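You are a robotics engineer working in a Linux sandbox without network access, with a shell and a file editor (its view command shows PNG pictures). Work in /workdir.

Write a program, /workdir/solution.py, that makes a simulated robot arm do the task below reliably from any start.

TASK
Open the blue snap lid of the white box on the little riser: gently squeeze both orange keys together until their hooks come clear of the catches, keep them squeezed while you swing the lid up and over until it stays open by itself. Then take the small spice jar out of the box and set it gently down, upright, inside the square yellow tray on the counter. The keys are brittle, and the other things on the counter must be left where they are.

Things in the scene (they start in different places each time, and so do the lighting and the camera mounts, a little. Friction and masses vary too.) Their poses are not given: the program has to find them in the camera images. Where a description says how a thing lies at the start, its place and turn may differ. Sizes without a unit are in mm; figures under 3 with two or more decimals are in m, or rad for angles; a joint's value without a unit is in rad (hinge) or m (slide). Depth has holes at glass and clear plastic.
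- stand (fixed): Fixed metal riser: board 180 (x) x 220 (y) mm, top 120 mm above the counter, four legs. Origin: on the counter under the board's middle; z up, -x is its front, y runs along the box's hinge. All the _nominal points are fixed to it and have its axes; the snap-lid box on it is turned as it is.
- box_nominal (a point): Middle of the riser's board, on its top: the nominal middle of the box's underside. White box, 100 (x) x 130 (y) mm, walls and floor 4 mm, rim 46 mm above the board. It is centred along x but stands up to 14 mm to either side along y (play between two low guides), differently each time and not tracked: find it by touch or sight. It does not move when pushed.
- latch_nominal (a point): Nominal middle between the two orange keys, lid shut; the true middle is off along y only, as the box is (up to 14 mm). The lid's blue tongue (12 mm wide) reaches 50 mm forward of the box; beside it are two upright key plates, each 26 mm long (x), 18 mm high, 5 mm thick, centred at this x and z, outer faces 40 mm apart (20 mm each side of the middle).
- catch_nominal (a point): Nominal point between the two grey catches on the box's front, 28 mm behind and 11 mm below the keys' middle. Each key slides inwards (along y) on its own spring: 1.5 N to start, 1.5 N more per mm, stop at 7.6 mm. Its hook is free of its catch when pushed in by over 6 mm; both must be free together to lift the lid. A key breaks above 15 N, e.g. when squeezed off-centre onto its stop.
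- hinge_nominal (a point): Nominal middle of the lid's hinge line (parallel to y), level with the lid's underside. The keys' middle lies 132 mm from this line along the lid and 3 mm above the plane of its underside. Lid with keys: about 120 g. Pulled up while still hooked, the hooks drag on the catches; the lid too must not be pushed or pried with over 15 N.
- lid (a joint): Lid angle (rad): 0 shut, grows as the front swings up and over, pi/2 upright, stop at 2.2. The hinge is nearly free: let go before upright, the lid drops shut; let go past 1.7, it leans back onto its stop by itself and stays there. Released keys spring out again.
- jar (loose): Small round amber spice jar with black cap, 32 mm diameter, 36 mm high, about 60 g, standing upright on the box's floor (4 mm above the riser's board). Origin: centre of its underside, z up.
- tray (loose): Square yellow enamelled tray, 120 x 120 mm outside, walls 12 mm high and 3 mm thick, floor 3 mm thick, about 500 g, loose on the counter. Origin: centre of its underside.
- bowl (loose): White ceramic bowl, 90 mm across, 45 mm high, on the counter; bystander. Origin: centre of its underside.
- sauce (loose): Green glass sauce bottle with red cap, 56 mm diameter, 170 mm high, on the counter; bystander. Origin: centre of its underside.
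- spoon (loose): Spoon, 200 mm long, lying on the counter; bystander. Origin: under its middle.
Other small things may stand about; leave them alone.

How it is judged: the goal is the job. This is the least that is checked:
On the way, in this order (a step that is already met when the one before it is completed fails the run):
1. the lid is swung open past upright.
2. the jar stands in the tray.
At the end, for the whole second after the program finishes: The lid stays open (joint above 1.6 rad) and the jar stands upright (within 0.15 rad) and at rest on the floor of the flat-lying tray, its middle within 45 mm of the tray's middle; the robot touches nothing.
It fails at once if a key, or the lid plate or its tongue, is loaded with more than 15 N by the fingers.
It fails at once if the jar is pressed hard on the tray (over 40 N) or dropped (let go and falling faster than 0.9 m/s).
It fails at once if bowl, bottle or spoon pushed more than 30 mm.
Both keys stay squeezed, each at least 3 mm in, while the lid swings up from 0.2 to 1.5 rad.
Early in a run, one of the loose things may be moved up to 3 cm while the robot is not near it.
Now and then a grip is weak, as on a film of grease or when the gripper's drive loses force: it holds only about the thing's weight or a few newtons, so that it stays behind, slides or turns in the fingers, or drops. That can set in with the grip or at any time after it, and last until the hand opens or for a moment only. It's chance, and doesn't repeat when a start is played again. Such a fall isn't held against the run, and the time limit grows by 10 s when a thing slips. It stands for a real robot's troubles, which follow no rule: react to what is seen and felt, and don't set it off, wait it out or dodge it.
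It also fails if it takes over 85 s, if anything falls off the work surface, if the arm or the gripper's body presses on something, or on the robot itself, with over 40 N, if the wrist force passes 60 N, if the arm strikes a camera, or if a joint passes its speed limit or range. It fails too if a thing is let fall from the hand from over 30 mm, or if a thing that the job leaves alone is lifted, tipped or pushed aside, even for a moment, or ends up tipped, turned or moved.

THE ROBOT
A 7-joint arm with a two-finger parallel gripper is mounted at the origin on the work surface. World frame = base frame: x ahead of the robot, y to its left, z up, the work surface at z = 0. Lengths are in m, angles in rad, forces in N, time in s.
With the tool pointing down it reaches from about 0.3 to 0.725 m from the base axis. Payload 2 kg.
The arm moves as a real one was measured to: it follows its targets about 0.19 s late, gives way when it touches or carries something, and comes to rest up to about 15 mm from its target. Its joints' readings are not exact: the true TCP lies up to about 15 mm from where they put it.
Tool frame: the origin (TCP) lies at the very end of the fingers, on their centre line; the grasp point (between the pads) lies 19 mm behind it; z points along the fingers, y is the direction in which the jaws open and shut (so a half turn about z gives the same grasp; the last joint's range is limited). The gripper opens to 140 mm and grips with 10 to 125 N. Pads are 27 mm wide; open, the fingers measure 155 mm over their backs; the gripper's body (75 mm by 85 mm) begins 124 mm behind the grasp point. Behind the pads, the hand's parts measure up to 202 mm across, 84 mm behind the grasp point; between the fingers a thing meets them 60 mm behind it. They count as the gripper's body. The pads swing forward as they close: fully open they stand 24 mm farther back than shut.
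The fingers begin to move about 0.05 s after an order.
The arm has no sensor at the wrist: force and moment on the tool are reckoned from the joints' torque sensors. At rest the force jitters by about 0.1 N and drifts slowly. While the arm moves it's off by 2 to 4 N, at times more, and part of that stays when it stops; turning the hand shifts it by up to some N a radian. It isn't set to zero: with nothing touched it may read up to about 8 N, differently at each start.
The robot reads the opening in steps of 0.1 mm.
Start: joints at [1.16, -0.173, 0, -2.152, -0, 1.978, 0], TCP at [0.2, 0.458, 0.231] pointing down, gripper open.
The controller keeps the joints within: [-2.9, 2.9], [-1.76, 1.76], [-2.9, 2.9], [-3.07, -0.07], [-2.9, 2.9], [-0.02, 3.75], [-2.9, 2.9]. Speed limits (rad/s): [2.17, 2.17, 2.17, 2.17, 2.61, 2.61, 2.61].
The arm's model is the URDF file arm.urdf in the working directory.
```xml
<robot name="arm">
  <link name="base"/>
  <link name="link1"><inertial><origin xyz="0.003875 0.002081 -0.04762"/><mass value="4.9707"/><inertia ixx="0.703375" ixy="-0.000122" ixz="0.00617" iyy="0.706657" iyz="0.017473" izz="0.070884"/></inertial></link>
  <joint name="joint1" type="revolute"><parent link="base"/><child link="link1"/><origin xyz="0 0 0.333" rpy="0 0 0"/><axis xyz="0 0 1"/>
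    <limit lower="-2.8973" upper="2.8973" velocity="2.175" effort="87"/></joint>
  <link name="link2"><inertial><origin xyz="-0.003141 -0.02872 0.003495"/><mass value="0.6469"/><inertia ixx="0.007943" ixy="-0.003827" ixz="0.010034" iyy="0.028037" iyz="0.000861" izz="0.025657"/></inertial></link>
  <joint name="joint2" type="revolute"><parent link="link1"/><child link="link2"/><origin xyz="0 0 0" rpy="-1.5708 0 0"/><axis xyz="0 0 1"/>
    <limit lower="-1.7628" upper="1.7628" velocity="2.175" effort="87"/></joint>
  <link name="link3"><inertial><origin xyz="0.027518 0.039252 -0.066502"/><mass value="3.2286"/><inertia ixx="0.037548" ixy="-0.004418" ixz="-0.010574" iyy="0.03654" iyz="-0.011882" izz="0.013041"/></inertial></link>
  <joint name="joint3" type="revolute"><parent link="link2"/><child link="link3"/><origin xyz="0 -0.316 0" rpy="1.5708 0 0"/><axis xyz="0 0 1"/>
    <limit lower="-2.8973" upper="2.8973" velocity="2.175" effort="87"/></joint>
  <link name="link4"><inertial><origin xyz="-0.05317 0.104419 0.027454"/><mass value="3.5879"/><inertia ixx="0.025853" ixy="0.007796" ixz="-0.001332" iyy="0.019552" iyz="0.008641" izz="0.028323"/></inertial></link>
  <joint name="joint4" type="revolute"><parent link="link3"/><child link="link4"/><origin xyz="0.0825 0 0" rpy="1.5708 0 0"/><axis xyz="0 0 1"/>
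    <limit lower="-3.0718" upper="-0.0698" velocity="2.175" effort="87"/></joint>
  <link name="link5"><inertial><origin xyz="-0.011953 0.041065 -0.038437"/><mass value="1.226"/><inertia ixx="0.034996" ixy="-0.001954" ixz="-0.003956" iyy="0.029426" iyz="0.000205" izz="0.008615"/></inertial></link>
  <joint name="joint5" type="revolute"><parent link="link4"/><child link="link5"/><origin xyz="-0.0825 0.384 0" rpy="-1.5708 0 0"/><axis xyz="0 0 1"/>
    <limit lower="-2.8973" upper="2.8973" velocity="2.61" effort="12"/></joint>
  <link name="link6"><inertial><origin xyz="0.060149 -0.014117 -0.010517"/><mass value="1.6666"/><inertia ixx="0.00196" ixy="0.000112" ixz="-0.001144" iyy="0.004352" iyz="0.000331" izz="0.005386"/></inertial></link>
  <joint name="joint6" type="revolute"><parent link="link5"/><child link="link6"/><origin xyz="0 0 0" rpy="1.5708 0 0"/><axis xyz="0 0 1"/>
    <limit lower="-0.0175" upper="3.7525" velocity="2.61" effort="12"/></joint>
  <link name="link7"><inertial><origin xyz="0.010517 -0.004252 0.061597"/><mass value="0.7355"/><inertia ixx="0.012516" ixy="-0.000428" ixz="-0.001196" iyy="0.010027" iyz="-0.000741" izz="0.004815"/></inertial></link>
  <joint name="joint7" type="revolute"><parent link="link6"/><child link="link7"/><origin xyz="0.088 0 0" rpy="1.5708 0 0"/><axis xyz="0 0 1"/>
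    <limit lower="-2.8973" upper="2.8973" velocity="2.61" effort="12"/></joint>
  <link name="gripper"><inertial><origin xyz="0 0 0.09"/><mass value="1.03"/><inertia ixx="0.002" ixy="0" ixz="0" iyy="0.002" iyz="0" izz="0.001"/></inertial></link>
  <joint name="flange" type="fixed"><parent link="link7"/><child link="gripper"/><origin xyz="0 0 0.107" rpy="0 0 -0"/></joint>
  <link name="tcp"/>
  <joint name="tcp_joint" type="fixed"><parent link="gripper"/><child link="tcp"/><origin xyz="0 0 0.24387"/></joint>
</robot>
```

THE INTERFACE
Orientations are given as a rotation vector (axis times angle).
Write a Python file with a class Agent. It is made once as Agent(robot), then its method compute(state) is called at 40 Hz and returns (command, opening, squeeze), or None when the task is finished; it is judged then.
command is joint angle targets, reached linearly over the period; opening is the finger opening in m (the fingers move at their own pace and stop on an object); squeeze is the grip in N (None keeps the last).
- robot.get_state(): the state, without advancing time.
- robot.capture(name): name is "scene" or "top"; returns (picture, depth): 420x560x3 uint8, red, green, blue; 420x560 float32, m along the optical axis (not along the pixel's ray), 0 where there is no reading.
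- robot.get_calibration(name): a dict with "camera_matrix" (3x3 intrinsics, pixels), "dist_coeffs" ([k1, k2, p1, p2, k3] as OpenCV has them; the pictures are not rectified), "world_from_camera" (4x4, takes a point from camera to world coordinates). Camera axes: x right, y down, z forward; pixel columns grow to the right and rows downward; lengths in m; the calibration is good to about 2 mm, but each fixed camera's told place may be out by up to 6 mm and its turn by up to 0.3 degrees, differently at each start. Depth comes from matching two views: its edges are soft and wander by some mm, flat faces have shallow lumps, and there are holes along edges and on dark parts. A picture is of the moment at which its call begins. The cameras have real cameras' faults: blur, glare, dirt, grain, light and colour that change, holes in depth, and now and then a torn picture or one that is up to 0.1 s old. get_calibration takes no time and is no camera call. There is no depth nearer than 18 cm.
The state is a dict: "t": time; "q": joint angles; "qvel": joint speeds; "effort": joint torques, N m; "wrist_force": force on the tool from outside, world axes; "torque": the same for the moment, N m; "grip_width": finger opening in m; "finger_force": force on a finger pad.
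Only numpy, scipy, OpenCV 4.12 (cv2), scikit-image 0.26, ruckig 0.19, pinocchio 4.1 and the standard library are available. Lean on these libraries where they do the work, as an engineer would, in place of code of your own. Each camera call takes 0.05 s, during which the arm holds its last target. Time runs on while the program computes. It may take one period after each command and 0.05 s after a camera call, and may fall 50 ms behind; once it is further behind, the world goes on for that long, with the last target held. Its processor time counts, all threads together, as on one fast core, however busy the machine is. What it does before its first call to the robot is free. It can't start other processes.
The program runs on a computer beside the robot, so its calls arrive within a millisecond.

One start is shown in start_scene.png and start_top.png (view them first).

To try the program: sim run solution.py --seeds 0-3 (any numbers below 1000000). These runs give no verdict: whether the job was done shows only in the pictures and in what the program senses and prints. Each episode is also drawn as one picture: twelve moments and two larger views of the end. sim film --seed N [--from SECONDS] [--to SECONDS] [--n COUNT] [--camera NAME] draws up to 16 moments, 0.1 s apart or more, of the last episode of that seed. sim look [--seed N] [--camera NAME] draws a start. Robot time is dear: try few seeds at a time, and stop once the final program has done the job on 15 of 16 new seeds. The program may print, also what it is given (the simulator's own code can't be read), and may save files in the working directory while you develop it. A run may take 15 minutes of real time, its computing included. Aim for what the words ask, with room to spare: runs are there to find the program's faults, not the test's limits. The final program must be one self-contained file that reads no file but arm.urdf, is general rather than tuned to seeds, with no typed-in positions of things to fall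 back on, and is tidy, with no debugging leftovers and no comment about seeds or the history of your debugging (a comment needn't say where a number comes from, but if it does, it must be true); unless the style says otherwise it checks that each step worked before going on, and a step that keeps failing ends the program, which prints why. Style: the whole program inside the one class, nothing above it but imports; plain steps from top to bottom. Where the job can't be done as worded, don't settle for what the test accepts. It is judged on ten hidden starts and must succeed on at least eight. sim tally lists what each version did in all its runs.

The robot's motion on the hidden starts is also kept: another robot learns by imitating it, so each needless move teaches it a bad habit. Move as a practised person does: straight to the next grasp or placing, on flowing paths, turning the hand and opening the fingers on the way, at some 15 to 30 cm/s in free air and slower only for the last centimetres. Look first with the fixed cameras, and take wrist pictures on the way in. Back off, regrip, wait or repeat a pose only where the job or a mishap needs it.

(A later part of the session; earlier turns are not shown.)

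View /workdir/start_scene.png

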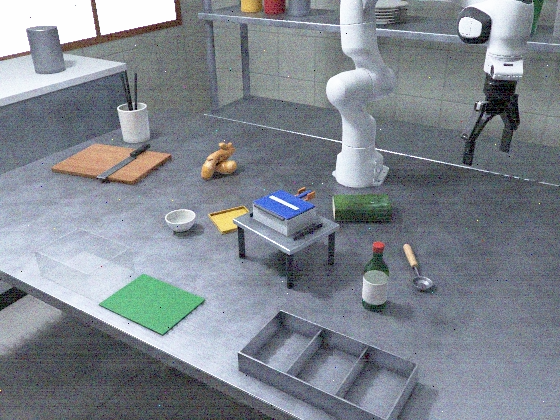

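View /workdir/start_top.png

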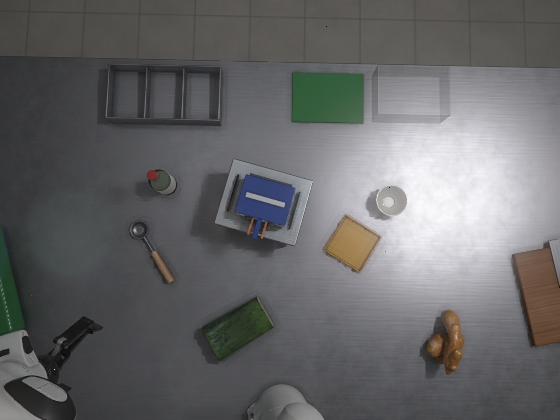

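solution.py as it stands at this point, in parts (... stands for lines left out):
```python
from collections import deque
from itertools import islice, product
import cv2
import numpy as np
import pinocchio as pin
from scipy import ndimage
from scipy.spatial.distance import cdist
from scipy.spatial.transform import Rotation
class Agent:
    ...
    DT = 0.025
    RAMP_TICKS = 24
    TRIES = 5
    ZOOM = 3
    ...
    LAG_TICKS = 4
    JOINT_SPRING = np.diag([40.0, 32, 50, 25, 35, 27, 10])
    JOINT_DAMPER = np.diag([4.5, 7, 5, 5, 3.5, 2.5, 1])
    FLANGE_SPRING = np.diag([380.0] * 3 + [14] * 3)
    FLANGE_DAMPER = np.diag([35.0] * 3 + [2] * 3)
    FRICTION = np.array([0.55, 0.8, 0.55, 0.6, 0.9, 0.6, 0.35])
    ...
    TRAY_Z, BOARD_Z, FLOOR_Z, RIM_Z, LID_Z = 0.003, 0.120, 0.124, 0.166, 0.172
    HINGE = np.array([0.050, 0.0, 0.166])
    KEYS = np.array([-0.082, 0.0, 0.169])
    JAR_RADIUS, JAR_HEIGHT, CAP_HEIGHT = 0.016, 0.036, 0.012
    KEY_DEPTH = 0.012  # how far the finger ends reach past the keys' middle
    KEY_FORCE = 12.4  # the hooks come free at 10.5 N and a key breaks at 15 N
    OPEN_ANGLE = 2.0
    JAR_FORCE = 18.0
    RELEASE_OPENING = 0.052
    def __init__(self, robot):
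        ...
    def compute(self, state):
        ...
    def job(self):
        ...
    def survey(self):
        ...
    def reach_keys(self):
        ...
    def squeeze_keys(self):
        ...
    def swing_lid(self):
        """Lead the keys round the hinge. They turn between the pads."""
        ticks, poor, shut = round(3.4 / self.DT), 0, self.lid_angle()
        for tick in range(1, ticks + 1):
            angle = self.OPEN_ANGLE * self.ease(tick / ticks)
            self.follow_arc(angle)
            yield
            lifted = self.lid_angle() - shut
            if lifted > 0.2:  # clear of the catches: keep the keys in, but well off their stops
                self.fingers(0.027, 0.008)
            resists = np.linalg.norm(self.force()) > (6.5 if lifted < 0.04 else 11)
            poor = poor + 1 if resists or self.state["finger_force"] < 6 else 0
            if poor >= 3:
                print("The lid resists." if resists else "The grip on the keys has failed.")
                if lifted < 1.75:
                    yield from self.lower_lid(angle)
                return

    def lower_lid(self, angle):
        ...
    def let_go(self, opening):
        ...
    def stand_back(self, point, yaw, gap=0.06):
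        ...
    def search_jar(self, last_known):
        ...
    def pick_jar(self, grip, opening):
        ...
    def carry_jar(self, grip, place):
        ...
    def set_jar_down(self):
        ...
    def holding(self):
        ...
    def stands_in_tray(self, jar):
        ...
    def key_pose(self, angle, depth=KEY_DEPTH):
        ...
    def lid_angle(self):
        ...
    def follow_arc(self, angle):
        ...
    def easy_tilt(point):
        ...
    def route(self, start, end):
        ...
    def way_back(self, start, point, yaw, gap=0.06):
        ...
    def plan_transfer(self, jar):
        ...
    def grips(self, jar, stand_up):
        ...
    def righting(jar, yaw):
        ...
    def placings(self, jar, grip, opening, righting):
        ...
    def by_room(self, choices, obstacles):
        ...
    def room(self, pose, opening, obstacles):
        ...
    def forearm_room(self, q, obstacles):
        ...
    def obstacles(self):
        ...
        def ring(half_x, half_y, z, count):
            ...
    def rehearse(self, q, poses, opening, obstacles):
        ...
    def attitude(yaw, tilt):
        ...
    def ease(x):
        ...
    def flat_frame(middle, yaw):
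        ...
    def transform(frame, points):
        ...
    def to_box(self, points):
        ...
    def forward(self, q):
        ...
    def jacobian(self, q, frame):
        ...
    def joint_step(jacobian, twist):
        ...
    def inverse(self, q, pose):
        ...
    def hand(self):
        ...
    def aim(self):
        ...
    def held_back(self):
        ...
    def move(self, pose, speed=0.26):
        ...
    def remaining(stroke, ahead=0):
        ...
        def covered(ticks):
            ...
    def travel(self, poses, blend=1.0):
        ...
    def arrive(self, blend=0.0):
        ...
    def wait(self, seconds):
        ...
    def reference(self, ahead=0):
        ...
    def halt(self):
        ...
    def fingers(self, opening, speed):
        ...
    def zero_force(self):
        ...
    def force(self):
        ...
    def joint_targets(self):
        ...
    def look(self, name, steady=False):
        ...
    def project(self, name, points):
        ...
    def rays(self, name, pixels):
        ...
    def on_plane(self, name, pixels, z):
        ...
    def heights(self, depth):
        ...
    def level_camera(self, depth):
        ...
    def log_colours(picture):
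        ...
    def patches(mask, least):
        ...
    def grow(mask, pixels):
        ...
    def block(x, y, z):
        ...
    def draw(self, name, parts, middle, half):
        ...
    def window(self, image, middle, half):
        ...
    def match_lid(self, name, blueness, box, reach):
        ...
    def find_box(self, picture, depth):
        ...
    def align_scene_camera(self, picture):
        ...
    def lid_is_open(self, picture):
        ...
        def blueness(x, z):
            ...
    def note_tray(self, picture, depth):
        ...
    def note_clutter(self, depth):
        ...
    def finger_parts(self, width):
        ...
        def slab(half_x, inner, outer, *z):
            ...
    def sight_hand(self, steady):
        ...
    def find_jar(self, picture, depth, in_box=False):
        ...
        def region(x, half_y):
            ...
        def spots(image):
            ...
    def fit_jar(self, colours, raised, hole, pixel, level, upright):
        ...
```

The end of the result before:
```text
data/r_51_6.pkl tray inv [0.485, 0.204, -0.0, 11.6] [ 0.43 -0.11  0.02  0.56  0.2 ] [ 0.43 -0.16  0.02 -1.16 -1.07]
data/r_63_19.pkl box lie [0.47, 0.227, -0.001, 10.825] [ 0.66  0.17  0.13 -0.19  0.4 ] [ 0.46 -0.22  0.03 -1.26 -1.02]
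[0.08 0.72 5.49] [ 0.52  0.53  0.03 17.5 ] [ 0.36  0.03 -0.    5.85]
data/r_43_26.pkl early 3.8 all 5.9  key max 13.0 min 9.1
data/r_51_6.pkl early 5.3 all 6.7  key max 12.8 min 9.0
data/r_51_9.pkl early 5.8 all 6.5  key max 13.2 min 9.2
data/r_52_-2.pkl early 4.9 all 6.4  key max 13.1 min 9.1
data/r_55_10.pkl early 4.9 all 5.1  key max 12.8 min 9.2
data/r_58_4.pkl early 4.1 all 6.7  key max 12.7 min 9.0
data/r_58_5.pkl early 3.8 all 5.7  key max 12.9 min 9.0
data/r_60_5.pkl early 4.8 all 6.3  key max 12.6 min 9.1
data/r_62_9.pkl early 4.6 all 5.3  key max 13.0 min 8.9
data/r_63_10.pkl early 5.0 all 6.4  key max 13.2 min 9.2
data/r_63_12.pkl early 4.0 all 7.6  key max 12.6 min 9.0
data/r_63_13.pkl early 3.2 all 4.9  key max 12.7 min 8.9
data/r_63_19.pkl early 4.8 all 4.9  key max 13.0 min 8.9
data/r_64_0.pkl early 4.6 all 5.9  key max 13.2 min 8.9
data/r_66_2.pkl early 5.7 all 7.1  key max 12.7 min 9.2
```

```bash
cd /workdir; sed -i 's/(6.5 if lifted < 0.04 else 11)/(7.5 if lifted < 0.04 else 11)/' solution.py; awk 'length>120{print FILENAME": "FNR": "length}' solution.py; sed -n 1,420p solution.py
```

```bash
cd /workdir; sed -n '420,$p' solution.py
```

```text
solution.py: 405: 123
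solution.py: 747: 121
solution.py: 748: 121
solution.py: 856: 121
solution.py: 865: 127
from collections import deque
from itertools import islice, product

import cv2
import numpy as np
import pinocchio as pin
from scipy import ndimage
from scipy.spatial.distance import cdist
from scipy.spatial.transform import Rotation


class Agent:
    """Unlatch and open the snap lid, then move the spice jar to the yellow tray.

    job() lists the steps. They are generators that yield once per control period.
    A hand pose is (x, y, z, yaw, tilt) of the finger ends: tilt 0 points down, a
    positive tilt points forward along the yaw. The box frame has the riser's axes
    and its origin on the counter under the middle of the box.
    """

    DT = 0.025
    RAMP_TICKS = 24
    TRIES = 5
    ZOOM = 3

    # How the arm follows its targets: a delay, springs and dampers in the joints
    # and at the flange, and dry friction in the joints.
    LAG_TICKS = 4
    JOINT_SPRING = np.diag([40.0, 32, 50, 25, 35, 27, 10])
    JOINT_DAMPER = np.diag([4.5, 7, 5, 5, 3.5, 2.5, 1])
    FLANGE_SPRING = np.diag([380.0] * 3 + [14] * 3)
    FLANGE_DAMPER = np.diag([35.0] * 3 + [2] * 3)
    FRICTION = np.array([0.55, 0.8, 0.55, 0.6, 0.9, 0.6, 0.35])

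    # Sizes of the things; HINGE and KEYS are in the box frame.
    TRAY_Z, BOARD_Z, FLOOR_Z, RIM_Z, LID_Z = 0.003, 0.120, 0.124, 0.166, 0.172
    HINGE = np.array([0.050, 0.0, 0.166])
    KEYS = np.array([-0.082, 0.0, 0.169])
    JAR_RADIUS, JAR_HEIGHT, CAP_HEIGHT = 0.016, 0.036, 0.012

    KEY_DEPTH = 0.012  # how far the finger ends reach past the keys' middle
    KEY_FORCE = 12.4  # the hooks come free at 10.5 N and a key breaks at 15 N
    OPEN_ANGLE = 2.0
    JAR_FORCE = 18.0
    RELEASE_OPENING = 0.052

    def __init__(self, robot):
        cv2.setNumThreads(1)
        self.model = pin.buildModelFromUrdf("arm.urdf")
        self.data = self.model.createData()
        self.tcp, self.flange = self.model.getFrameId("tcp"), self.model.getFrameId("gripper")
        self.robot = robot
        self.cameras = {name: robot.get_calibration(name) for name in ("top", "scene")}
        self.state = robot.get_state()

        self.q_ref = self.q_sent = np.array(self.state["q"], float)
        self.q_past = deque([self.q_ref] * (self.LAG_TICKS + 1), maxlen=self.LAG_TICKS + 1)
        self.q_trim = np.zeros(7)
        hand = self.forward(self.q_ref)
        self.goal = np.r_[hand[:3, 3], np.arctan2(hand[1, 0], hand[0, 0]), 0.0]
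        self.strokes = []
        self.hand_error = np.zeros(3)
        self.forces = deque(maxlen=6)
        self.force_zero = np.zeros(3)
        self.soft_axes = []
        self.opening = self.opening_goal = self.state["grip_width"]
        self.opening_speed, self.squeeze = 0.0, self.KEY_FORCE
        self.tray = None
        self.clutter = np.zeros((0, 3))
        self.steps = self.job()

    def compute(self, state):
        self.state = state
        self.forces.append(np.array(state["wrist_force"]))
        try:
            next(self.steps)
        except StopIteration:
            return None
        except RuntimeError as reason:
            print("Stopped:", reason)
            return None
        step = self.opening_speed * self.DT
        self.opening += np.clip(self.opening_goal - self.opening, -step, step)
        return self.joint_targets(), self.opening, self.squeeze

    # ---------------------------------------------------------------- the job

    def job(self):
        self.survey()

        for _ in range(self.TRIES):
            if (yield from self.reach_keys()) and (yield from self.squeeze_keys()):
                yield from self.swing_lid()
            yield from self.let_go(0.060)
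            yield from self.stand_back(self.transform(self.box, [-0.015, 0, self.RIM_Z]), self.box_yaw)
            picture, depth = self.look("top")
            if self.lid_is_open(picture):
                break
            print("The lid is not open.")
        else:
            raise RuntimeError(f"the lid did not open in {self.TRIES} tries")

        self.note_tray(picture, depth)
        if self.tray is None:
            raise RuntimeError("the yellow tray is not to be seen")
        self.note_clutter(depth)
        jar = self.find_jar(picture, depth, in_box=True)
        if jar is None:
            jar = yield from self.search_jar(self.box[:3, 3] + [0, 0, self.RIM_Z])

        for _ in range(self.TRIES):
            grip, opening, place = self.plan_transfer(jar)
            if (yield from self.pick_jar(grip, opening)) and (yield from self.carry_jar(grip, place)):
                yield from self.set_jar_down()
            yield from self.let_go(max(opening, self.RELEASE_OPENING))
            jar = yield from self.search_jar(self.hand()[:3, 3])
            if self.stands_in_tray(jar):
                break
            print("The jar does not stand in the tray.")
        else:
            raise RuntimeError(f"the jar was not placed in {self.TRIES} tries")

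        if not self.lid_is_open(self.look("top")[0]):
            raise RuntimeError("the jar is placed, but the lid is no longer seen to be open")
        print("Done: the lid is open and the jar stands in the tray.")

    def survey(self):
        """Find the box and the tray while the arm is still out of the way."""
        picture, depth = self.look("top", steady=True)
        self.level_camera(depth)
        self.box = self.find_box(picture, depth)
        self.box_yaw = np.arctan2(self.box[1, 0], self.box[0, 0])
        self.key_tilt = self.easy_tilt(self.transform(self.box, self.KEYS))
        self.note_tray(picture, depth)
        self.note_clutter(depth)
        self.bare_heights = self.heights(depth)
        self.backdrop = {"top": picture, "scene": self.look("scene", steady=True)[0]}
        self.align_scene_camera(self.backdrop["scene"])

    def reach_keys(self):
        """Come up to the keys, sight the fingers against them, and slip in on either side."""
        self.fingers(0.072, 0.04)
        self.move(self.key_pose(0, -0.045))
        yield from self.arrive()
        yield from self.wait(0.1)
        for steady in (False, True):
            error, agreement = self.sight_hand(steady)
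            if agreement > 0.8:
                break
        self.hand_error = error
        self.zero_force()
        self.move(self.key_pose(0, -0.045))
        self.move(self.key_pose(0), 0.10)
        self.fingers(0.058, 0.016)
        for _ in self.arrive():
            if self.force()[2] > 3 and self.state["finger_force"] > 1:
                print("A finger met the latch on the way in.")
                self.soft_axes = [np.array([0.0, 0, 1])]
                return False
            yield
        self.fingers(0.046, 0.06)
        yield from self.wait(0.2)
        return True

    def squeeze_keys(self):
        """Press both keys in while the arm gives way, so that they share the load evenly."""
        self.zero_force()
        self.soft_axes = list(self.box[:3, :3].T)
        self.squeeze = self.KEY_FORCE
        for _ in self.wait(4.0):
            pad, uneven = self.state["finger_force"], abs(self.force() @ self.box[:3, 1])
            if pad > self.KEY_FORCE - 0.6 and uneven < 1.2:
                if self.state["grip_width"] < 0.028:
                    return True
                break
            self.fingers(0.021, 0.0 if pad > 6 and uneven > 2 else 0.018 if pad < 9 else 0.01)
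            yield
        print("The keys did not go in evenly.")
        return False

    def swing_lid(self):
        """Lead the keys round the hinge. They turn between the pads."""
        ticks, poor, shut = round(3.4 / self.DT), 0, self.lid_angle()
        for tick in range(1, ticks + 1):
            angle = self.OPEN_ANGLE * self.ease(tick / ticks)
            self.follow_arc(angle)
            yield
            lifted = self.lid_angle() - shut
            if lifted > 0.2:  # clear of the catches: keep the keys in, but well off their stops
                self.fingers(0.027, 0.008)
            resists = np.linalg.norm(self.force()) > (7.5 if lifted < 0.04 else 11)
            poor = poor + 1 if resists or self.state["finger_force"] < 6 else 0
            if poor >= 3:
                print("The lid resists." if resists else "The grip on the keys has failed.")
                if lifted < 1.75:
                    yield from self.lower_lid(angle)
                return

    def lower_lid(self, angle):
        """Take the lid back down, for as long as it is held."""
        ticks = round((0.4 + 1.4 * angle) / self.DT)
        for tick in range(1, ticks + 1):
            if self.state["finger_force"] < 0.3:
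                return
            self.follow_arc(angle * (1 - self.ease(tick / ticks)))
            yield

    def let_go(self, opening):
        self.halt()
        self.opening = self.state["grip_width"]
        self.fingers(opening, 0.07)
        yield from self.wait(0.25)
        self.soft_axes = []

    def stand_back(self, point, yaw, gap=0.06):
        """Clear the top camera's view of a point."""
        yield from self.travel(self.way_back(self.aim(), point, yaw, gap))
        yield from self.arrive()
        yield from self.wait(0.1)

    def search_jar(self, last_known):
        """Look for the jar where it was let go or lost, drawing back farther while it is hidden."""
        on_riser = np.all(np.abs(self.to_box(last_known)[:2]) < [0.09, 0.11])
        point = np.r_[last_known[:2], self.RIM_Z if on_riser else self.JAR_HEIGHT]
        yaw = self.box_yaw if on_riser else np.arctan2(point[1], point[0])
        for gap in (0.06, 0.13, 0.3):
            yield from self.stand_back(point, yaw, gap)
            jar = self.find_jar(*self.look("top"))
            if jar is not None and self.stands_in_tray(jar):
                return jar
            for _ in range(10):  # a fallen jar may still be rolling
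                yield from self.wait(0.1)
                before, jar = jar, self.find_jar(*self.look("top", steady=True))
                if jar is None:
                    break
                if before is not None and np.linalg.norm(jar[0] - before[0]) < 0.002:
                    return jar
        raise RuntimeError("the jar is not to be seen at rest")

    def pick_jar(self, grip, opening):
        """Come down round the jar, stopping if the fingers meet anything, and close on it."""
        self.fingers(opening, 0.05)
        yield from self.travel(self.route(self.aim(), grip), 0.8)
        self.zero_force()
        self.move(grip, 0.15)
        for _ in self.arrive():
            if self.force()[2] > 8 and self.held_back() > 0.003:
                self.halt()
                self.soft_axes = [np.array([0.0, 0, 1])]
                if self.hand()[2, 3] > grip[2] + 0.012:
                    print("The fingers met something on the way to the jar.")
                    return False
                break
            yield
        self.squeeze = self.JAR_FORCE
        self.fingers(0.015, 0.06)
        for _ in self.wait(1.0):
            yield
            if self.state["finger_force"] > 0.7 * self.JAR_FORCE:
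                break
        self.soft_axes = []
        return self.holding()

    def carry_jar(self, grip, place):
        """Up, across and down to just above the tray, in one blended motion."""
        for poses, blend in ((self.route(grip, place), 1.0), ([place + [0, 0, 0.018, 0, 0]], 0.45)):
            for _ in self.travel(poses, blend):
                if not self.holding():
                    print("The jar has slipped out of the fingers.")
                    return False
                yield
        return True

    def set_jar_down(self):
        """Sink slowly until the tray both stops the hand and pushes back."""
        self.zero_force()
        lowest, heights = self.goal[2] - 0.04, deque([np.inf] * 3, maxlen=3)
        while self.holding():
            heights.append(self.hand()[2, 3])
            if self.force()[2] > 3 and heights[0] - heights[-1] < 0.0004:
                self.soft_axes = [np.array([0.0, 0, 1])]
                return
            if self.goal[2] < lowest:
                raise RuntimeError("the jar found no floor where the tray was seen")
            self.goal[2] -= 0.022 * self.DT
            yield

    def holding(self):
        return 0.025 < self.state["grip_width"] < 0.05

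    def stands_in_tray(self, jar):
        middle, axis = jar
        return axis[2] > 0.9 and middle[2] < 0.04 and np.linalg.norm(middle[:2] - self.tray[:2, 3]) < 0.036

    # --------------------------------------------------------------- planning

    def key_pose(self, angle, depth=KEY_DEPTH):
        """Hand square to the box, its finger ends `depth` past the keys of a lid at this angle."""
        keys = self.HINGE + Rotation.from_euler("y", angle).apply(self.KEYS - self.HINGE)
        tip = self.transform(self.box, keys) + depth * self.attitude(self.box_yaw, self.key_tilt)[:, 2]
        return np.r_[tip, self.box_yaw, self.key_tilt]

    def lid_angle(self):
        hand = self.hand()
        arm = self.to_box(hand[:3, 3] - self.KEY_DEPTH * hand[:3, 2]) - self.HINGE
        return np.arctan2(arm[2], -arm[0])

    def follow_arc(self, angle):
        """Be firm along the keys' arc, and give way along the lid and along the hinge."""
        self.goal = self.key_pose(angle) - np.r_[self.hand_error, 0, 0]
        now = self.lid_angle()
        self.soft_axes = [self.box[:3, 1], self.box[:3, :3] @ [-np.cos(now), 0, np.sin(now)]]

    @staticmethod
    def easy_tilt(point):
        """A tilt that shows the fingers to the top camera without folding the elbow to its limit."""
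        return np.interp(np.hypot(*point[:2]), [0.33, 0.52], [0.15, 0.52])

    def route(self, start, end):
        """Poses leading to above `end`: higher than the box, and round the front of the open lid."""
        high = self.RIM_Z + 0.052
        poses = [np.r_[start[:2], high, start[3:]]] if start[2] < high - 0.02 else []
        a, b = self.to_box(start[:3]), self.to_box(end[:3])
        for y in sorted((-0.13, 0.13), reverse=a[1] > b[1]):
            if (a[1] - y) * (b[1] - y) < 0:
                share = (y - a[1]) / (b[1] - a[1])
                if a[0] + share * (b[0] - a[0]) > 0.025:
                    turned = start[3:] + share * (end[3:] - start[3:])
                    poses.append(np.r_[self.transform(self.box, [0.02, y, high]), turned])
        return poses + [np.r_[end[:2], high, end[3:]]]

    def way_back(self, start, point, yaw, gap=0.06):
        """Poses that rise, and end a gap short of the top camera's line of sight to a point."""
        gap = min(gap, np.hypot(*point[:2]) - 0.3)
        short = point - gap * np.array([np.cos(yaw), np.sin(yaw), 0])
        near_box = min(np.linalg.norm(self.to_box(p)[:2]) for p in (start[:3], short)) < 0.18
        height = 0.235 if near_box else 0.16
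        tip = self.on_plane("top", self.project("top", short), height)[0]
        poses = [np.r_[start[:2], height, start[3:]]] if start[2] < height - 0.03 else []
        return poses + [np.r_[tip, yaw, self.easy_tilt(tip)]]

    def plan_transfer(self, jar):
        """The grip, finger opening and placing that need least turning, have room and can be reached.

        A fallen jar that cannot be stood up from where it lies is first laid in the tray, where there is room.
        """
        obstacles, tray = self.obstacles(), self.tray[:3, 3]
        for stand_up in (True, False):
            for grip, opening in islice(self.by_room(self.grips(jar, stand_up), obstacles), 60):
                q = self.rehearse(self.q_ref, [self.aim(), *self.route(self.aim(), grip), grip], opening, obstacles)
                if q is None:
                    continue
                righting = self.righting(jar, grip[3]) if stand_up else 0.0
                for place, _ in self.by_room(self.placings(jar, grip, opening, righting), obstacles):
                    back = self.way_back(place, tray, np.arctan2(tray[1], tray[0]))
                    if self.rehearse(q, [grip, *self.route(grip, place), place, *back], 0.036, obstacles) is not None:
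                        return grip, opening, place
        raise RuntimeError("the jar lies where the hand cannot take it")

    def grips(self, jar, stand_up):
        """Ways to close the jaws on the jar, as (effort, pose, opening)."""
        middle, axis = jar
        bearing = np.arctan2(middle[1], middle[0])
        easiest = self.box_yaw if middle[2] > self.BOARD_Z else bearing
        if axis[2]:
            point, height = middle + [0, 0, 0.005], 0.023
            yaws, depths = easiest + np.linspace(-1.6, 1.6, 17), (0.011,)
        else:
            point, height = middle, self.JAR_RADIUS
            yaws = np.arctan2(axis[1], axis[0]) + np.array([0] if stand_up else [0, np.pi / 2])
            yaws, depths = bearing + (yaws - bearing + np.pi / 2) % np.pi - np.pi / 2, (0.008, 0.004)
        tilts = np.linspace(-0.8, 0.8, 9) if stand_up and axis[2] < 1 else (0.15, 0.0)
        for yaw, tilt, depth, opening, shift in product(yaws, tilts, depths, (0.056, 0.048, 0.042),
                                                        (0.0, 0.004, -0.004, 0.008, -0.008)):
            effort = 0.3 * abs(yaw - easiest) + 0.3 * abs(tilt - 0.15) + 5000 * shift ** 2 - 20 * depth
            effort += np.exp((self.JAR_RADIUS - opening / 2) / 0.004)
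            if stand_up:
                effort += 0.6 * max(abs(tilt + self.righting(jar, yaw)) - 0.8, 0)
            depth = min(depth, (height - 0.005 - 0.0135 * abs(np.sin(tilt))) / np.cos(tilt))  # pad corner off the floor
            ahead = shift + depth * np.sin(tilt)
            tip = point + [ahead * np.cos(yaw), ahead * np.sin(yaw), -depth * np.cos(tilt)]
            yield effort, np.r_[tip, yaw, tilt], opening

    @staticmethod
    def righting(jar, yaw):
        """The change of tilt that stands the jar up. One on its cap is first laid on its side."""
        axis = jar[1]
        if axis[2] < 0:
            return -np.pi / 2
        return np.arctan2(axis[0] * np.cos(yaw) + axis[1] * np.sin(yaw), axis[2])

    def placings(self, jar, grip, opening, righting):
        """Ways to put the jar in the tray, as (effort, pose, opening). A slight lean rights itself."""
        held = (jar[0] - grip[:3]) @ self.attitude(*grip[3:])
        bearing = np.arctan2(self.tray[1, 3], self.tray[0, 3])
        away = self.tray[:3, 3] - self.box[:3, 3]
        leans = (0.0, 0.15, 0.3) if righting else (0.0,)
        for turn, lean, shift in product(np.linspace(-1.6, 1.6, 9), leans, (0.0, 0.015)):
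            yaw, tilt = bearing + turn, grip[4] + righting - np.sign(righting) * lean
            if abs(tilt) < 1.15:
                middle = self.tray[:3, 3] + shift * away / np.linalg.norm(away)
                middle[2] = self.TRAY_Z + self.JAR_HEIGHT / 2 + 0.012 * lean
                pose = np.r_[middle - self.attitude(yaw, tilt) @ held, yaw, tilt]
                effort = 0.2 * abs(turn) + lean + 4 * shift
                if not (jar[1][2] or righting):  # left lying, it is easiest to stand up with its cap half towards the base
                    effort += abs(np.cos(np.arctan2(jar[1][1], jar[1][0]) + turn - grip[3]) + 0.65)
                yield effort, pose, max(opening, self.RELEASE_OPENING)

    def by_room(self, choices, obstacles):
        """The choices in which the hand touches nothing, least effort and most room first."""
        choices = sorted(choices, key=lambda choice: choice[0])
        rated = []
        for effort, pose, opening in choices + [(np.inf, None, None)]:
            while rated and rated[0][0] <= effort:
                yield rated.pop(0)[1:]
            if pose is not None:
                room = self.room(pose, opening, obstacles)
                if room > 0:
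                    rated = sorted(rated + [(effort + np.exp(-room / 0.005), pose, opening)], key=lambda r: r[0])
```

```text

    def room(self, pose, opening, obstacles):
        """Least distance from the obstacle points to the pads, finger links, gripper body and wrist."""
        x, y, z = self.attitude(*pose[3:]).T @ (obstacles - pose[:3]).T
        near = (np.abs(x) < 0.11) & (np.abs(y) < 0.11) & (z < 0.03)
        x, y, z, half = np.abs(x[near]), np.abs(y[near]), z[near], opening / 2
        blocks = ((0.0135, half + 0.0075, 0.0, 0.035), (0.0135, half + 0.013, 0.035, 0.068),
                  (0.018, half + 0.034, 0.068, 0.12), (0.04, 0.072, 0.12, 0.244), (0.085, 0.085, 0.244, 0.41))
        return min(np.maximum(np.maximum(x - wide, y - across), np.maximum(z + front, -back - z)).min(initial=1.0)
                   for wide, across, front, back in blocks)

    def forearm_room(self, q, obstacles):
        """Least distance from the obstacle points to balls round the wrist and the forearm."""
        self.forward(q)
        elbow, wrist = self.data.oMi[4].translation, self.data.oMi[5].translation
        return cdist(np.linspace(wrist, elbow, 4), obstacles).min() - 0.13

    def obstacles(self):
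        """Points on the box's rim, the board, the open lid, the tray's rim and everything else seen."""
        def ring(half_x, half_y, z, count):
            along = np.linspace(-1, 1, count)
            return np.r_[self.block(half_x * along, (-half_y, half_y), (z,)),
                         self.block((-half_x, half_x), half_y * along, (z,))]
        lid = np.r_[self.block(np.linspace(-0.1, 0, 9), np.linspace(-0.065, 0.065, 11), (0,)),
                    self.block((-0.15, -0.13, -0.11), (-0.02, 0, 0.02), (-0.01,))]
        riser = np.r_[ring(0.046, 0.061, self.RIM_Z, 30), ring(0.046, 0.061, 0.145, 20),
                      ring(0.05, 0.065, self.RIM_Z, 20), ring(0.09, 0.124, self.BOARD_Z - 0.003, 30),
                      self.HINGE + Rotation.from_euler("y", 2.2).apply(lid)]
        return np.r_[self.transform(self.box, riser), self.transform(self.tray, ring(0.058, 0.058, 0.012, 20)),
                     self.clutter]

    def rehearse(self, q, poses, opening, obstacles):
        """The joints after passing through these poses; None if the arm would hit, stretch or whip its wrist."""
        for start, end in zip(poses, poses[1:]):
            count = int(max(np.linalg.norm(end[:3] - start[:3]) / 0.03, np.abs(end[3:] - start[3:]).max() / 0.1)) + 2
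            for pose in np.linspace(start, end, count)[1:]:
                before, q = q, self.inverse(q, pose - np.r_[self.hand_error, 0, 0])
                spare = np.minimum(q - self.model.lowerPositionLimit, self.model.upperPositionLimit - q)
                if np.abs(q - before).max() > 0.3 or spare.min() < 0.03 or q[3] > -0.75 or q[5] > 3.05:
                    return None
                if self.room(pose, opening, obstacles) <= 0 or self.forearm_room(q, obstacles) <= 0:
                    return None
        return q

    # ----------------------------------------------------------------- motion

    @staticmethod
    def attitude(yaw, tilt):
        return pin.rpy.rpyToMatrix(np.pi, -tilt, yaw)

    @staticmethod
    def ease(x):
        return x ** 3 * (10 - 15 * x + 6 * x * x)

    @staticmethod
    def flat_frame(middle, yaw):
        return pin.SE3(pin.rpy.rpyToMatrix(0.0, 0.0, yaw), np.r_[middle[:2], 0.0]).homogeneous

    @staticmethod
    def transform(frame, points):
        return np.asarray(points) @ frame[:3, :3].T + frame[:3, 3]

    def to_box(self, points):
        return (points - self.box[:3, 3]) @ self.box[:3, :3]

    def forward(self, q):
        pin.framesForwardKinematics(self.model, self.data, np.asarray(q, float))
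        return self.data.oMf[self.tcp].homogeneous

    def jacobian(self, q, frame):
        return pin.computeFrameJacobian(self.model, self.data, q, frame, pin.LOCAL_WORLD_ALIGNED)

    @staticmethod
    def joint_step(jacobian, twist):
        """Damped least squares that spares joint 3, so that the elbow stays upright."""
        weighted = (jacobian * [1, 1, 0.05, 1, 1, 1, 1]).T
        return weighted @ np.linalg.solve(jacobian @ weighted + 1e-5 * np.eye(6), twist)

    def inverse(self, q, pose):
        attitude = self.attitude(*pose[3:])
        for _ in range(3):
            hand = self.forward(q)
            miss = np.r_[pose[:3] - hand[:3, 3], pin.log3(attitude @ hand[:3, :3].T)]
            q = q + self.joint_step(self.jacobian(q, self.tcp), miss)
        return q

    def hand(self):
        """Where the tool frame really is, as the cameras have corrected it."""
        hand = self.forward(self.state["q"])
        hand[:3, 3] += self.hand_error
        return hand

    def aim(self):
        """The pose at which the strokes under way will end."""
        return self.goal + np.r_[self.hand_error, 0, 0]

    def held_back(self):
        return self.forward(self.state["q"])[2, 3] - self.forward(self.q_past[0])[2, 3]

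    def move(self, pose, speed=0.26):
        """Begin a straight stroke with smooth ramps. It adds to those under way, so they blend."""
        change = pose - self.aim()
        q, joints = self.q_ref, []
        for way in [*np.linspace(self.reference(), self.goal, 3), *np.linspace(self.goal, self.goal + change, 5)[1:]]:
            q = self.inverse(q, way)
            joints.append(q)
        turn = self.attitude(*pose[3:])[:, 2] - self.attitude(*self.goal[3:])[:, 2]
        tip, wrist = np.linalg.norm(change[:3]), np.linalg.norm(change[:3] - 0.35 * turn)
        sweep = 4 * np.abs(np.diff(joints[2:], axis=0)).max()
        # Seconds the stroke would take at full speed, limited by finger ends, wrist, joints and acceleration.
        flat_out = max(tip / speed, wrist / 0.3, sweep / 1.05, min(1.35 * np.sqrt(max(tip, wrist)), 0.6), 0.25)
        run = round(flat_out / self.DT)
        ramp = min(run, self.RAMP_TICKS)
        self.goal = self.goal + change
        self.strokes.append({"change": change, "ticks": run + ramp, "ramp": ramp, "done": 0})

    @staticmethod
    def remaining(stroke, ahead=0):
        """The part of a stroke that is still to go."""
        def covered(ticks):
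            x = min(max(ticks / stroke["ramp"], 0), 1)
            return stroke["ramp"] * (x ** 3 - x ** 4 / 2) + max(ticks - stroke["ramp"], 0)
        done, run = stroke["done"] + ahead, stroke["ticks"] - stroke["ramp"]
        return stroke["change"] * (1 - (covered(done) - covered(done - run)) / run)

    def travel(self, poses, blend=1.0):
        """Pass by these poses, rounding the corners, but only a little if the hand turns far."""
        far_turn = np.any(np.abs(poses[-1][3:] - self.goal[3:]) > [1.3, 0.55])
        for pose in poses:
            self.move(pose)
            yield from self.arrive(min(blend, 0.5) if far_turn else blend)

    def arrive(self, blend=0.0):
        """Wait until only this share of the latest stroke's slowing down is left."""
        stroke = self.strokes[-1]
        while stroke["done"] < stroke["ticks"] - blend * stroke["ramp"]:
            yield

    def wait(self, seconds):
        for _ in range(round(seconds / self.DT)):
            yield

    def reference(self, ahead=0):
        return self.goal - sum(self.remaining(stroke, ahead) for stroke in self.strokes)

    def halt(self):
        """Replace the strokes under way by a short run-out."""
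        now, ramp = self.reference(), 8
        change = (self.reference(1) - now) * ramp
        self.goal = now + change / 2
        self.strokes = [{"change": change, "ticks": 2 * ramp, "ramp": ramp, "done": ramp}]

    def fingers(self, opening, speed):
        self.opening_goal, self.opening_speed = opening, speed

    def zero_force(self):
        self.force_zero = np.mean(self.forces, axis=0)

    def force(self):
        return np.mean(list(self.forces)[-2:], axis=0) - self.force_zero

    def joint_targets(self):
        """Advance the reference, lead it by what inertia, damping and friction take, and trim the rest.

        Along the soft axes the trim drives the force to zero instead of the position error.
        """
        for stroke in self.strokes:
            stroke["done"] += 1
        self.q_ref = self.inverse(self.q_ref, self.reference())
        self.q_past.append(self.q_ref)
        self.strokes = [s for s in self.strokes if s["done"] < s["ticks"]]

        speed = (self.q_past[-1] - self.q_past[-2]) / self.DT
        acceleration = (self.q_past[-1] - 2 * self.q_past[-2] + self.q_past[-3]) / self.DT ** 2
        tip, flange = self.jacobian(self.q_ref, self.tcp), self.jacobian(self.q_ref, self.flange)
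        spring = self.JOINT_SPRING + flange.T @ self.FLANGE_SPRING @ flange
        damper = self.JOINT_DAMPER + flange.T @ self.FLANGE_DAMPER @ flange
        torque = (pin.crba(self.model, self.data, self.q_ref) @ np.clip(acceleration, -5, 5) + damper @ speed
                  + self.FRICTION * np.tanh(speed / 0.015))

        error = self.q_past[0] - self.state["q"]
        for axis in self.soft_axes:
            error = error - self.joint_step(tip, np.r_[axis, 0, 0, 0]) * (axis @ tip[:3] @ error)
            error = error + 0.6 * np.linalg.solve(spring, tip[:3].T @ axis) * (axis @ self.force())
        self.q_trim = np.clip(self.q_trim + 2.5 * self.DT * error, -0.1, 0.1)
        targets = self.q_ref + np.linalg.solve(spring, torque) + 0.5 * error + self.q_trim

        step = 0.65 * self.model.velocityLimit * self.DT
        targets = np.clip(targets, self.q_sent - step, self.q_sent + step)
        self.q_sent = np.clip(targets, self.model.lowerPositionLimit + 0.02, self.model.upperPositionLimit - 0.02)
        return self.q_sent

    # ---------------------------------------------------------------- cameras

    def look(self, name, steady=False):
        """A picture and its depth. A steady one is the median of three, free of a torn frame."""
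        if steady:
            shots = zip(*(self.robot.capture(name) for _ in range(3)))
            picture, depth = (np.maximum(np.minimum(a, b), np.minimum(np.maximum(a, b), c)) for a, b, c in shots)
        else:
            picture, depth = self.robot.capture(name)
        return picture.astype(np.float32), depth

    def project(self, name, points):
        camera = self.cameras[name]
        local = self.transform(np.linalg.inv(camera["world_from_camera"]), points).reshape(-1, 3)
        pixels, _ = cv2.projectPoints(local, np.zeros(3), np.zeros(3), camera["camera_matrix"], camera["dist_coeffs"])
        return pixels.reshape(np.shape(points)[:-1] + (2,))

    def rays(self, name, pixels):
        camera = self.cameras[name]
        flat = cv2.undistortPoints(np.asarray(pixels, np.float32).reshape(-1, 1, 2),
                                   camera["camera_matrix"], camera["dist_coeffs"])[:, 0]
        frame = camera["world_from_camera"]
        return frame[:3, 3], np.c_[flat, np.ones(len(flat))] @ frame[:3, :3].T

    def on_plane(self, name, pixels, z):
        origin, rays = self.rays(name, pixels)
        return origin + rays * (np.reshape(z, (-1, 1)) - origin[2]) / rays[:, 2:]

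    def heights(self, depth):
        """Height above the counter of each pixel of the top camera, NaN where there is no depth."""
        camera = self.cameras["top"]
        slope = camera["world_from_camera"][2, :3] @ np.linalg.inv(camera["camera_matrix"])
        v, u = np.ogrid[:depth.shape[0], :depth.shape[1]]
        z = camera["world_from_camera"][2, 3] + (slope[0] * u + slope[1] * v + slope[2]).astype(np.float32) * depth
        return np.where(depth > 0, z, np.nan).astype(np.float32)

    def level_camera(self, depth):
        """Shift the top camera's told height so that the counter lies at z = 0."""
        z = self.heights(depth)[::4, ::4]
        self.cameras["top"]["world_from_camera"][2, 3] -= np.median(z[np.abs(z) < 0.015])

    @staticmethod
    def log_colours(picture):
        """Log red, green and blue, balanced so that the grey counter is neutral."""
        logs = cv2.log(picture + 12)
        sample = logs[::6, ::6].reshape(-1, 3)
        return [plane - cast for plane, cast in zip(cv2.split(logs), np.median(sample - sample[:, 1:2], axis=0))]

    @staticmethod
    def patches(mask, least):
        """The connected parts of a mask that have at least so many pixels."""
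        count, labels, stats, _ = cv2.connectedComponentsWithStats(mask.astype(np.uint8))
        return [labels == i for i in range(1, count) if stats[i, cv2.CC_STAT_AREA] >= least]

    @staticmethod
    def grow(mask, pixels):
        return cv2.dilate(mask.astype(np.uint8), np.ones((2 * pixels + 1,) * 2, np.uint8)) > 0

    @staticmethod
    def block(x, y, z):
        return np.array(list(product(x, y, z)))

    def draw(self, name, parts, middle, half):
        """Paint convex parts (corners, shade) as a camera sees them, in a zoomed square window."""
        canvas = np.full((2 * half * self.ZOOM,) * 2, 128, np.uint8)
        for corners, shade in parts:
            pixels = (self.project(name, corners) - middle + half + 0.5) * self.ZOOM - 0.5
            hull = cv2.convexHull(np.round(16 * pixels).astype(np.int32))
            cv2.fillConvexPoly(canvas, hull, 128 + 127 * shade, cv2.LINE_8, 4)
        return cv2.GaussianBlur((canvas - np.float32(128)) / 127, (0, 0), 0.6 * self.ZOOM)

    def window(self, image, middle, half):
        """The zoomed square window of an image that matches draw()."""
        zoom = np.c_[self.ZOOM * np.eye(2), (half + 0.5 - np.asarray(middle)) * self.ZOOM - 0.5]
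        return cv2.warpAffine(np.asarray(image, np.float32), zoom, (2 * half * self.ZOOM,) * 2,
                              borderMode=cv2.BORDER_REPLICATE)

    # ---------------------------------------------------------- finding things

    def match_lid(self, name, blueness, box, reach):
        """Slide a drawing of the shut lid over a picture; give the best score and its shift in pixels."""
        parts = [(self.block((-0.05, 0.05), (-0.065, 0.065), (self.RIM_Z, self.LID_Z)), 1),
                 (self.block((-0.10, -0.05), (-0.006, 0.006), (self.RIM_Z, self.LID_Z)), 1),
                 (self.block((-0.006, 0.006), (-0.05, 0.05), (self.LID_Z,)), 0)]
        parts += [(self.block((-0.095, -0.069), (s * 0.015, s * 0.02), (0.160, 0.178)), -1) for s in (-1, 1)]
        middle = self.project(name, self.transform(box, [-0.02, 0, self.LID_Z])).round()
        drawing = self.draw(name, [(self.transform(box, c), shade) for c, shade in parts], middle, 44)
        seen = self.window(blueness, middle, 44 + reach)
        seen, drawing = (a - cv2.blur(a, (9 * self.ZOOM,) * 2) for a in (seen, drawing))
        _, score, _, place = cv2.minMaxLoc(cv2.matchTemplate(seen, drawing, cv2.TM_CCOEFF_NORMED))
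        return score, np.array(place) / self.ZOOM - reach

    def find_box(self, picture, depth):
        """The box frame, from the blue patch at the lid's height."""
        red, _, blue = self.log_colours(picture)
        blueness = blue - red
        lid = (cv2.medianBlur(blueness, 3) > 0.18) & (np.abs(self.heights(depth) - self.LID_Z) < 0.015)
        patches = self.patches(lid, 150)
        if not patches:
            raise RuntimeError("the blue lid is not to be seen")
        largest = self.grow(max(patches, key=np.count_nonzero), 12) & lid
        middle, yaw = self.on_plane("top", np.argwhere(largest).mean(axis=0)[::-1], self.LID_Z)[0], 0.0
        for spread, count, reach in ((1.2, 17, 16), (0.1, 9, 3), (0.02, 9, 2)):
            turns = yaw + np.linspace(-spread, spread, count)
            fits = [self.match_lid("top", blueness, self.flat_frame(middle, t), reach) + (t,) for t in turns]
            score, shift, yaw = max(fits, key=lambda fit: fit[0])
            middle = self.on_plane("top", self.project("top", middle) + shift, self.LID_Z)[0]
        if score < 0.5:
            raise RuntimeError("the blue thing seen does not match the shut lid")
        return self.flat_frame(middle, yaw)

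    def align_scene_camera(self, picture):
        """Make the scene camera agree with the top camera on where the lid is."""
        red, _, blue = self.log_colours(picture)
        score, shift = self.match_lid("scene", blue - red, self.box, 12)
        if score > 0.3:
            self.cameras["scene"]["camera_matrix"][:2, 2] += shift

    def lid_is_open(self, picture):
        """It is bluer behind the hinge than over the box only when the lid leans back."""
        red, _, blue = self.log_colours(picture)

        def blueness(x, z):
            spots = self.transform(self.box, self.block(x, np.linspace(-0.05, 0.05, 9), (z,)))
            return np.median(ndimage.map_coordinates(blue - red, self.project("top", spots).T[::-1], order=1))
        return blueness((0.075, 0.085), 0.21) > blueness((0.0, 0.02), self.RIM_Z) + 0.1

    def note_tray(self, picture, depth):
        """Take the low yellow patch that best fills a 120 mm square; if it is hidden, keep the last sighting."""
        red, green, blue = self.log_colours(picture)
        yellowness = cv2.medianBlur(np.minimum(red - 0.1, green) - blue, 5)
        low = ~(self.heights(depth) > 0.025)
        least = 0.04
        for threshold in (0.25, 0.12):
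            for patch in self.patches((yellowness > threshold) & low, 500):
                edge = np.vstack(cv2.findContours(patch.astype(np.uint8), cv2.RETR_EXTERNAL, cv2.CHAIN_APPROX_SIMPLE)[0])
                middle, sides, turn = cv2.minAreaRect(1000 * self.on_plane("top", edge, 0.008)[:, :2].astype(np.float32))
                misfit = np.abs(np.array(sides) / 1000 - 0.12).sum()
                if misfit < least:
                    self.tray, least = self.flat_frame(np.array(middle) / 1000, np.radians(turn)), misfit
            if least < 0.015:
                break

    def note_clutter(self, depth):
        """Remember what stands on the counter besides the riser and the robot."""
        z = self.heights(depth)
        standing = cv2.medianBlur(np.uint8(z > 0.02), 3) & (z > 0.02) & ~self.grow(z > 0.2, 6)
        v, u = 2 * np.array(np.nonzero(standing[::2, ::2]))
        points = self.on_plane("top", np.c_[u, v], z[v, u])
        off_riser = np.any(np.abs(self.to_box(points)[:, :2]) > [0.11, 0.135], axis=1)
        self.clutter = np.r_[self.clutter, points[off_riser & (np.hypot(*points.T[:2]) < 0.9)]]

    def finger_parts(self, width):
        """Corners of each finger's pad, pad holder, inner link and outer link, in the tool frame."""
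        end, y = -0.1 * (1 - np.sqrt(1 - (width / 0.2 - 0.049) ** 2)), width / 2

        def slab(half_x, inner, outer, *z):
            return self.block((-half_x, half_x), (inner, outer), z)
        finger = [slab(0.0135, y, y + 0.0075, end, end - 0.066),
                  slab(0.008, y + 0.007, y + 0.013, end - 0.033, end - 0.075),
                  np.r_[slab(0.0175, y + 0.001, y + 0.012, end - 0.068), slab(0.0175, 0.008, 0.019, -0.168)],
                  np.r_[slab(0.0135, y + 0.019, y + 0.031, end - 0.072),
                        slab(0.0135, 0.048 + 0.12 * y, 0.060 + 0.12 * y, -0.160)]]
        return finger + [corners * [1, -1, 1] for corners in finger]

    def sight_hand(self, steady):
        """How far the hand is from where the joints put it, by the black fingers' outline in both cameras.

        Also gives how well the two cameras agree, 1 at best.
        """
        hand = self.forward(self.state["q"])
        parts = [(self.transform(hand, c), 1) for c in self.finger_parts(self.state["grip_width"])]
        pads = hand[:3, 3] - 0.03 * hand[:3, 2]
        errors = np.mgrid[-24:25:1.5, -24:25:1.5, -24:25:1.5].reshape(3, -1).T / 1000
        fits, half, reach = [], 32, 14
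        for name in self.cameras:
            picture, depth = self.look(name, steady)
            grey, empty = (cv2.cvtColor(p, cv2.COLOR_RGB2GRAY) for p in (picture, self.backdrop[name]))
            empty *= np.median((grey[::6, ::6] + 1) / (empty[::6, ::6] + 1))
            distance = np.linalg.solve(self.cameras[name]["world_from_camera"], np.r_[pads, 1])[2]
            hidden = (depth > 0) & (depth < distance - 0.14)
            middle = self.project(name, pads).round()
            grey, empty, hidden = (self.window(a, middle, half + reach) for a in (grey, empty, hidden))
            black = np.percentile(cv2.blur(grey, (7, 7))[::3, ::3], 3)
            darkness = (black + 0.45 * (empty - black) - grey) / np.maximum(empty - black, 30)
            darkness = np.clip(darkness, -0.4, 0.4) * (1 - hidden)
            near_pads = cv2.dilate(self.draw(name, parts[::4], middle, half), np.ones((9 * self.ZOOM,) * 2))
            drawing = (2 * self.draw(name, parts, middle, half) - 1) * near_pads
            scores = cv2.matchTemplate(darkness.astype(np.float32), drawing, cv2.TM_CCORR)
            slope = (self.project(name, pads + 0.01 * np.eye(3)) - self.project(name, pads)) / 0.01
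            places = (errors @ slope + reach) * self.ZOOM
            fit = ndimage.map_coordinates(scores, places.T[::-1], order=1, mode="nearest")
            fits.append(fit - np.median(fit))
        best = np.argmax(sum(fits))
        return errors[best], min(fit[best] / max(fit.max(), 1e-6) for fit in fits)

    def find_jar(self, picture, depth, in_box=False):
        """The jar's middle and the way its cap points, or None.

        Its cap stands proud of what the first picture showed, and its glass leaves a hole in the depth.
        """
        def region(x, half_y):
            corners = self.project("top", self.transform(self.box, self.block(x, (-half_y, half_y), (0.16,))))
            hull = cv2.convexHull(corners.round().astype(np.int32))
            return cv2.fillConvexPoly(np.zeros(depth.shape, np.uint8), hull, 1) > 0
        z, inside = self.heights(depth), region((-0.046, 0.046), 0.061)
        ground = np.where(region((-0.1, 0.056), 0.07) & (self.bare_heights > 0.13), self.FLOOR_Z, self.bare_heights)
        ground[inside] = self.FLOOR_Z
        tall = self.grow((z > 0.2) | (z - ground > 0.07), 4) | region((0.048, 0.12), 0.07)
        raised = (z - ground > 0.017) & (z - ground < 0.05) & ~tall
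        hole = np.isnan(z) & ~np.isnan(ground) & ~tall
        colours = self.log_colours(picture)

        def spots(image):
            return cv2.blur(np.float32(image), (11, 11)) - cv2.blur(np.float32(image), (27, 27))
        promise = spots(raised | hole) + 0.5 * spots(raised) + np.clip(-spots(colours[1]), -0.4, 0.4)
        promise[tall | (in_box & ~inside)] = 0
        best, found = 0.6, None
        for _ in range(1 if in_box else 5):
            _, peak, _, pixel = cv2.minMaxLoc(promise)
            if peak < 0.4 or best > 0.9:
                break
            cv2.circle(promise, pixel, 14, 0, -1)
            spot = self.on_plane("top", pixel, 0.02)[0]
            if not 0.25 < np.hypot(*spot[:2]) < 0.85:
                continue
            if inside[pixel[::-1]]:
                level = self.FLOOR_Z
            elif np.mean(self.window(ground > 0.1, pixel, 3)) > 0.5:
                level = self.BOARD_Z
            else:
                level = self.TRAY_Z if np.abs((spot - self.tray[:3, 3]) @ self.tray[:3, :2]).max() < 0.06 else 0.0
            score, jar = self.fit_jar(colours, raised, hole, np.array(pixel, float), level, in_box)
            if score > best:
                best, found = score, jar
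        return found

    def fit_jar(self, colours, raised, hole, pixel, level, upright):
        """Match drawings of the jar, standing, on its cap and lying, to a spot of the top picture."""
        half, reach = 13, 6
        red, green, raised, hole = (self.window(a, pixel, half + reach) for a in (*colours[:2], raised, hole))
        light, black = np.percentile(green, [60, 4])
        dark = np.clip((light - green) / max(light - black, 0.15), 0, 1).astype(np.float32)
        jar_like = dark - 0.5 + np.minimum(raised + hole, 1) - 0.5
        cap_like = (0.6 * raised - 0.3 * hole + 0.4 * np.clip(1 - (red - green) / 0.17, -1, 1)) * np.clip(jar_like, 0, 1)
        axes = [np.array([0.0, 0, 1])]
        if not upright:
            axes += [-axes[0]] + [np.array([np.cos(a), np.sin(a), 0]) for a in np.arange(24) * np.pi / 12]
        circle = self.JAR_RADIUS * np.array([[np.cos(a), np.sin(a), 0] for a in np.arange(16) * np.pi / 8])
        fits = []
        for axis in axes:
            height = level + (self.JAR_HEIGHT / 2 if axis[2] else self.JAR_RADIUS)
            middle = self.on_plane("top", pixel, height)[0]
            ring = circle if axis[2] else np.outer(circle[:, 0], np.cross(axis, [0, 0, 1])) + np.outer(circle[:, 1], [0, 0, 1])
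            foot, neck, top = (middle + ring + (h - self.JAR_HEIGHT / 2) * axis
                               for h in (0, self.JAR_HEIGHT - self.CAP_HEIGHT, self.JAR_HEIGHT))
            parts = [(np.r_[foot, neck], -1), (np.r_[neck, top], 1)][::-1 if axis[2] < 0 else 1]
            outline = self.draw("top", [(np.r_[foot, top], 1)], pixel, half)
            scores = (cv2.matchTemplate(jar_like, outline, cv2.TM_CCORR)
                      + cv2.matchTemplate(cap_like, self.draw("top", parts, pixel, half), cv2.TM_CCORR))
            _, score, _, place = cv2.minMaxLoc(scores)
            middle = self.on_plane("top", pixel + np.array(place) / self.ZOOM - reach, height)[0]
            fits.append((score / (150 * self.ZOOM ** 2) + 0.05 * axis[2], (middle, axis)))
        return max(fits, key=lambda fit: fit[0])
```

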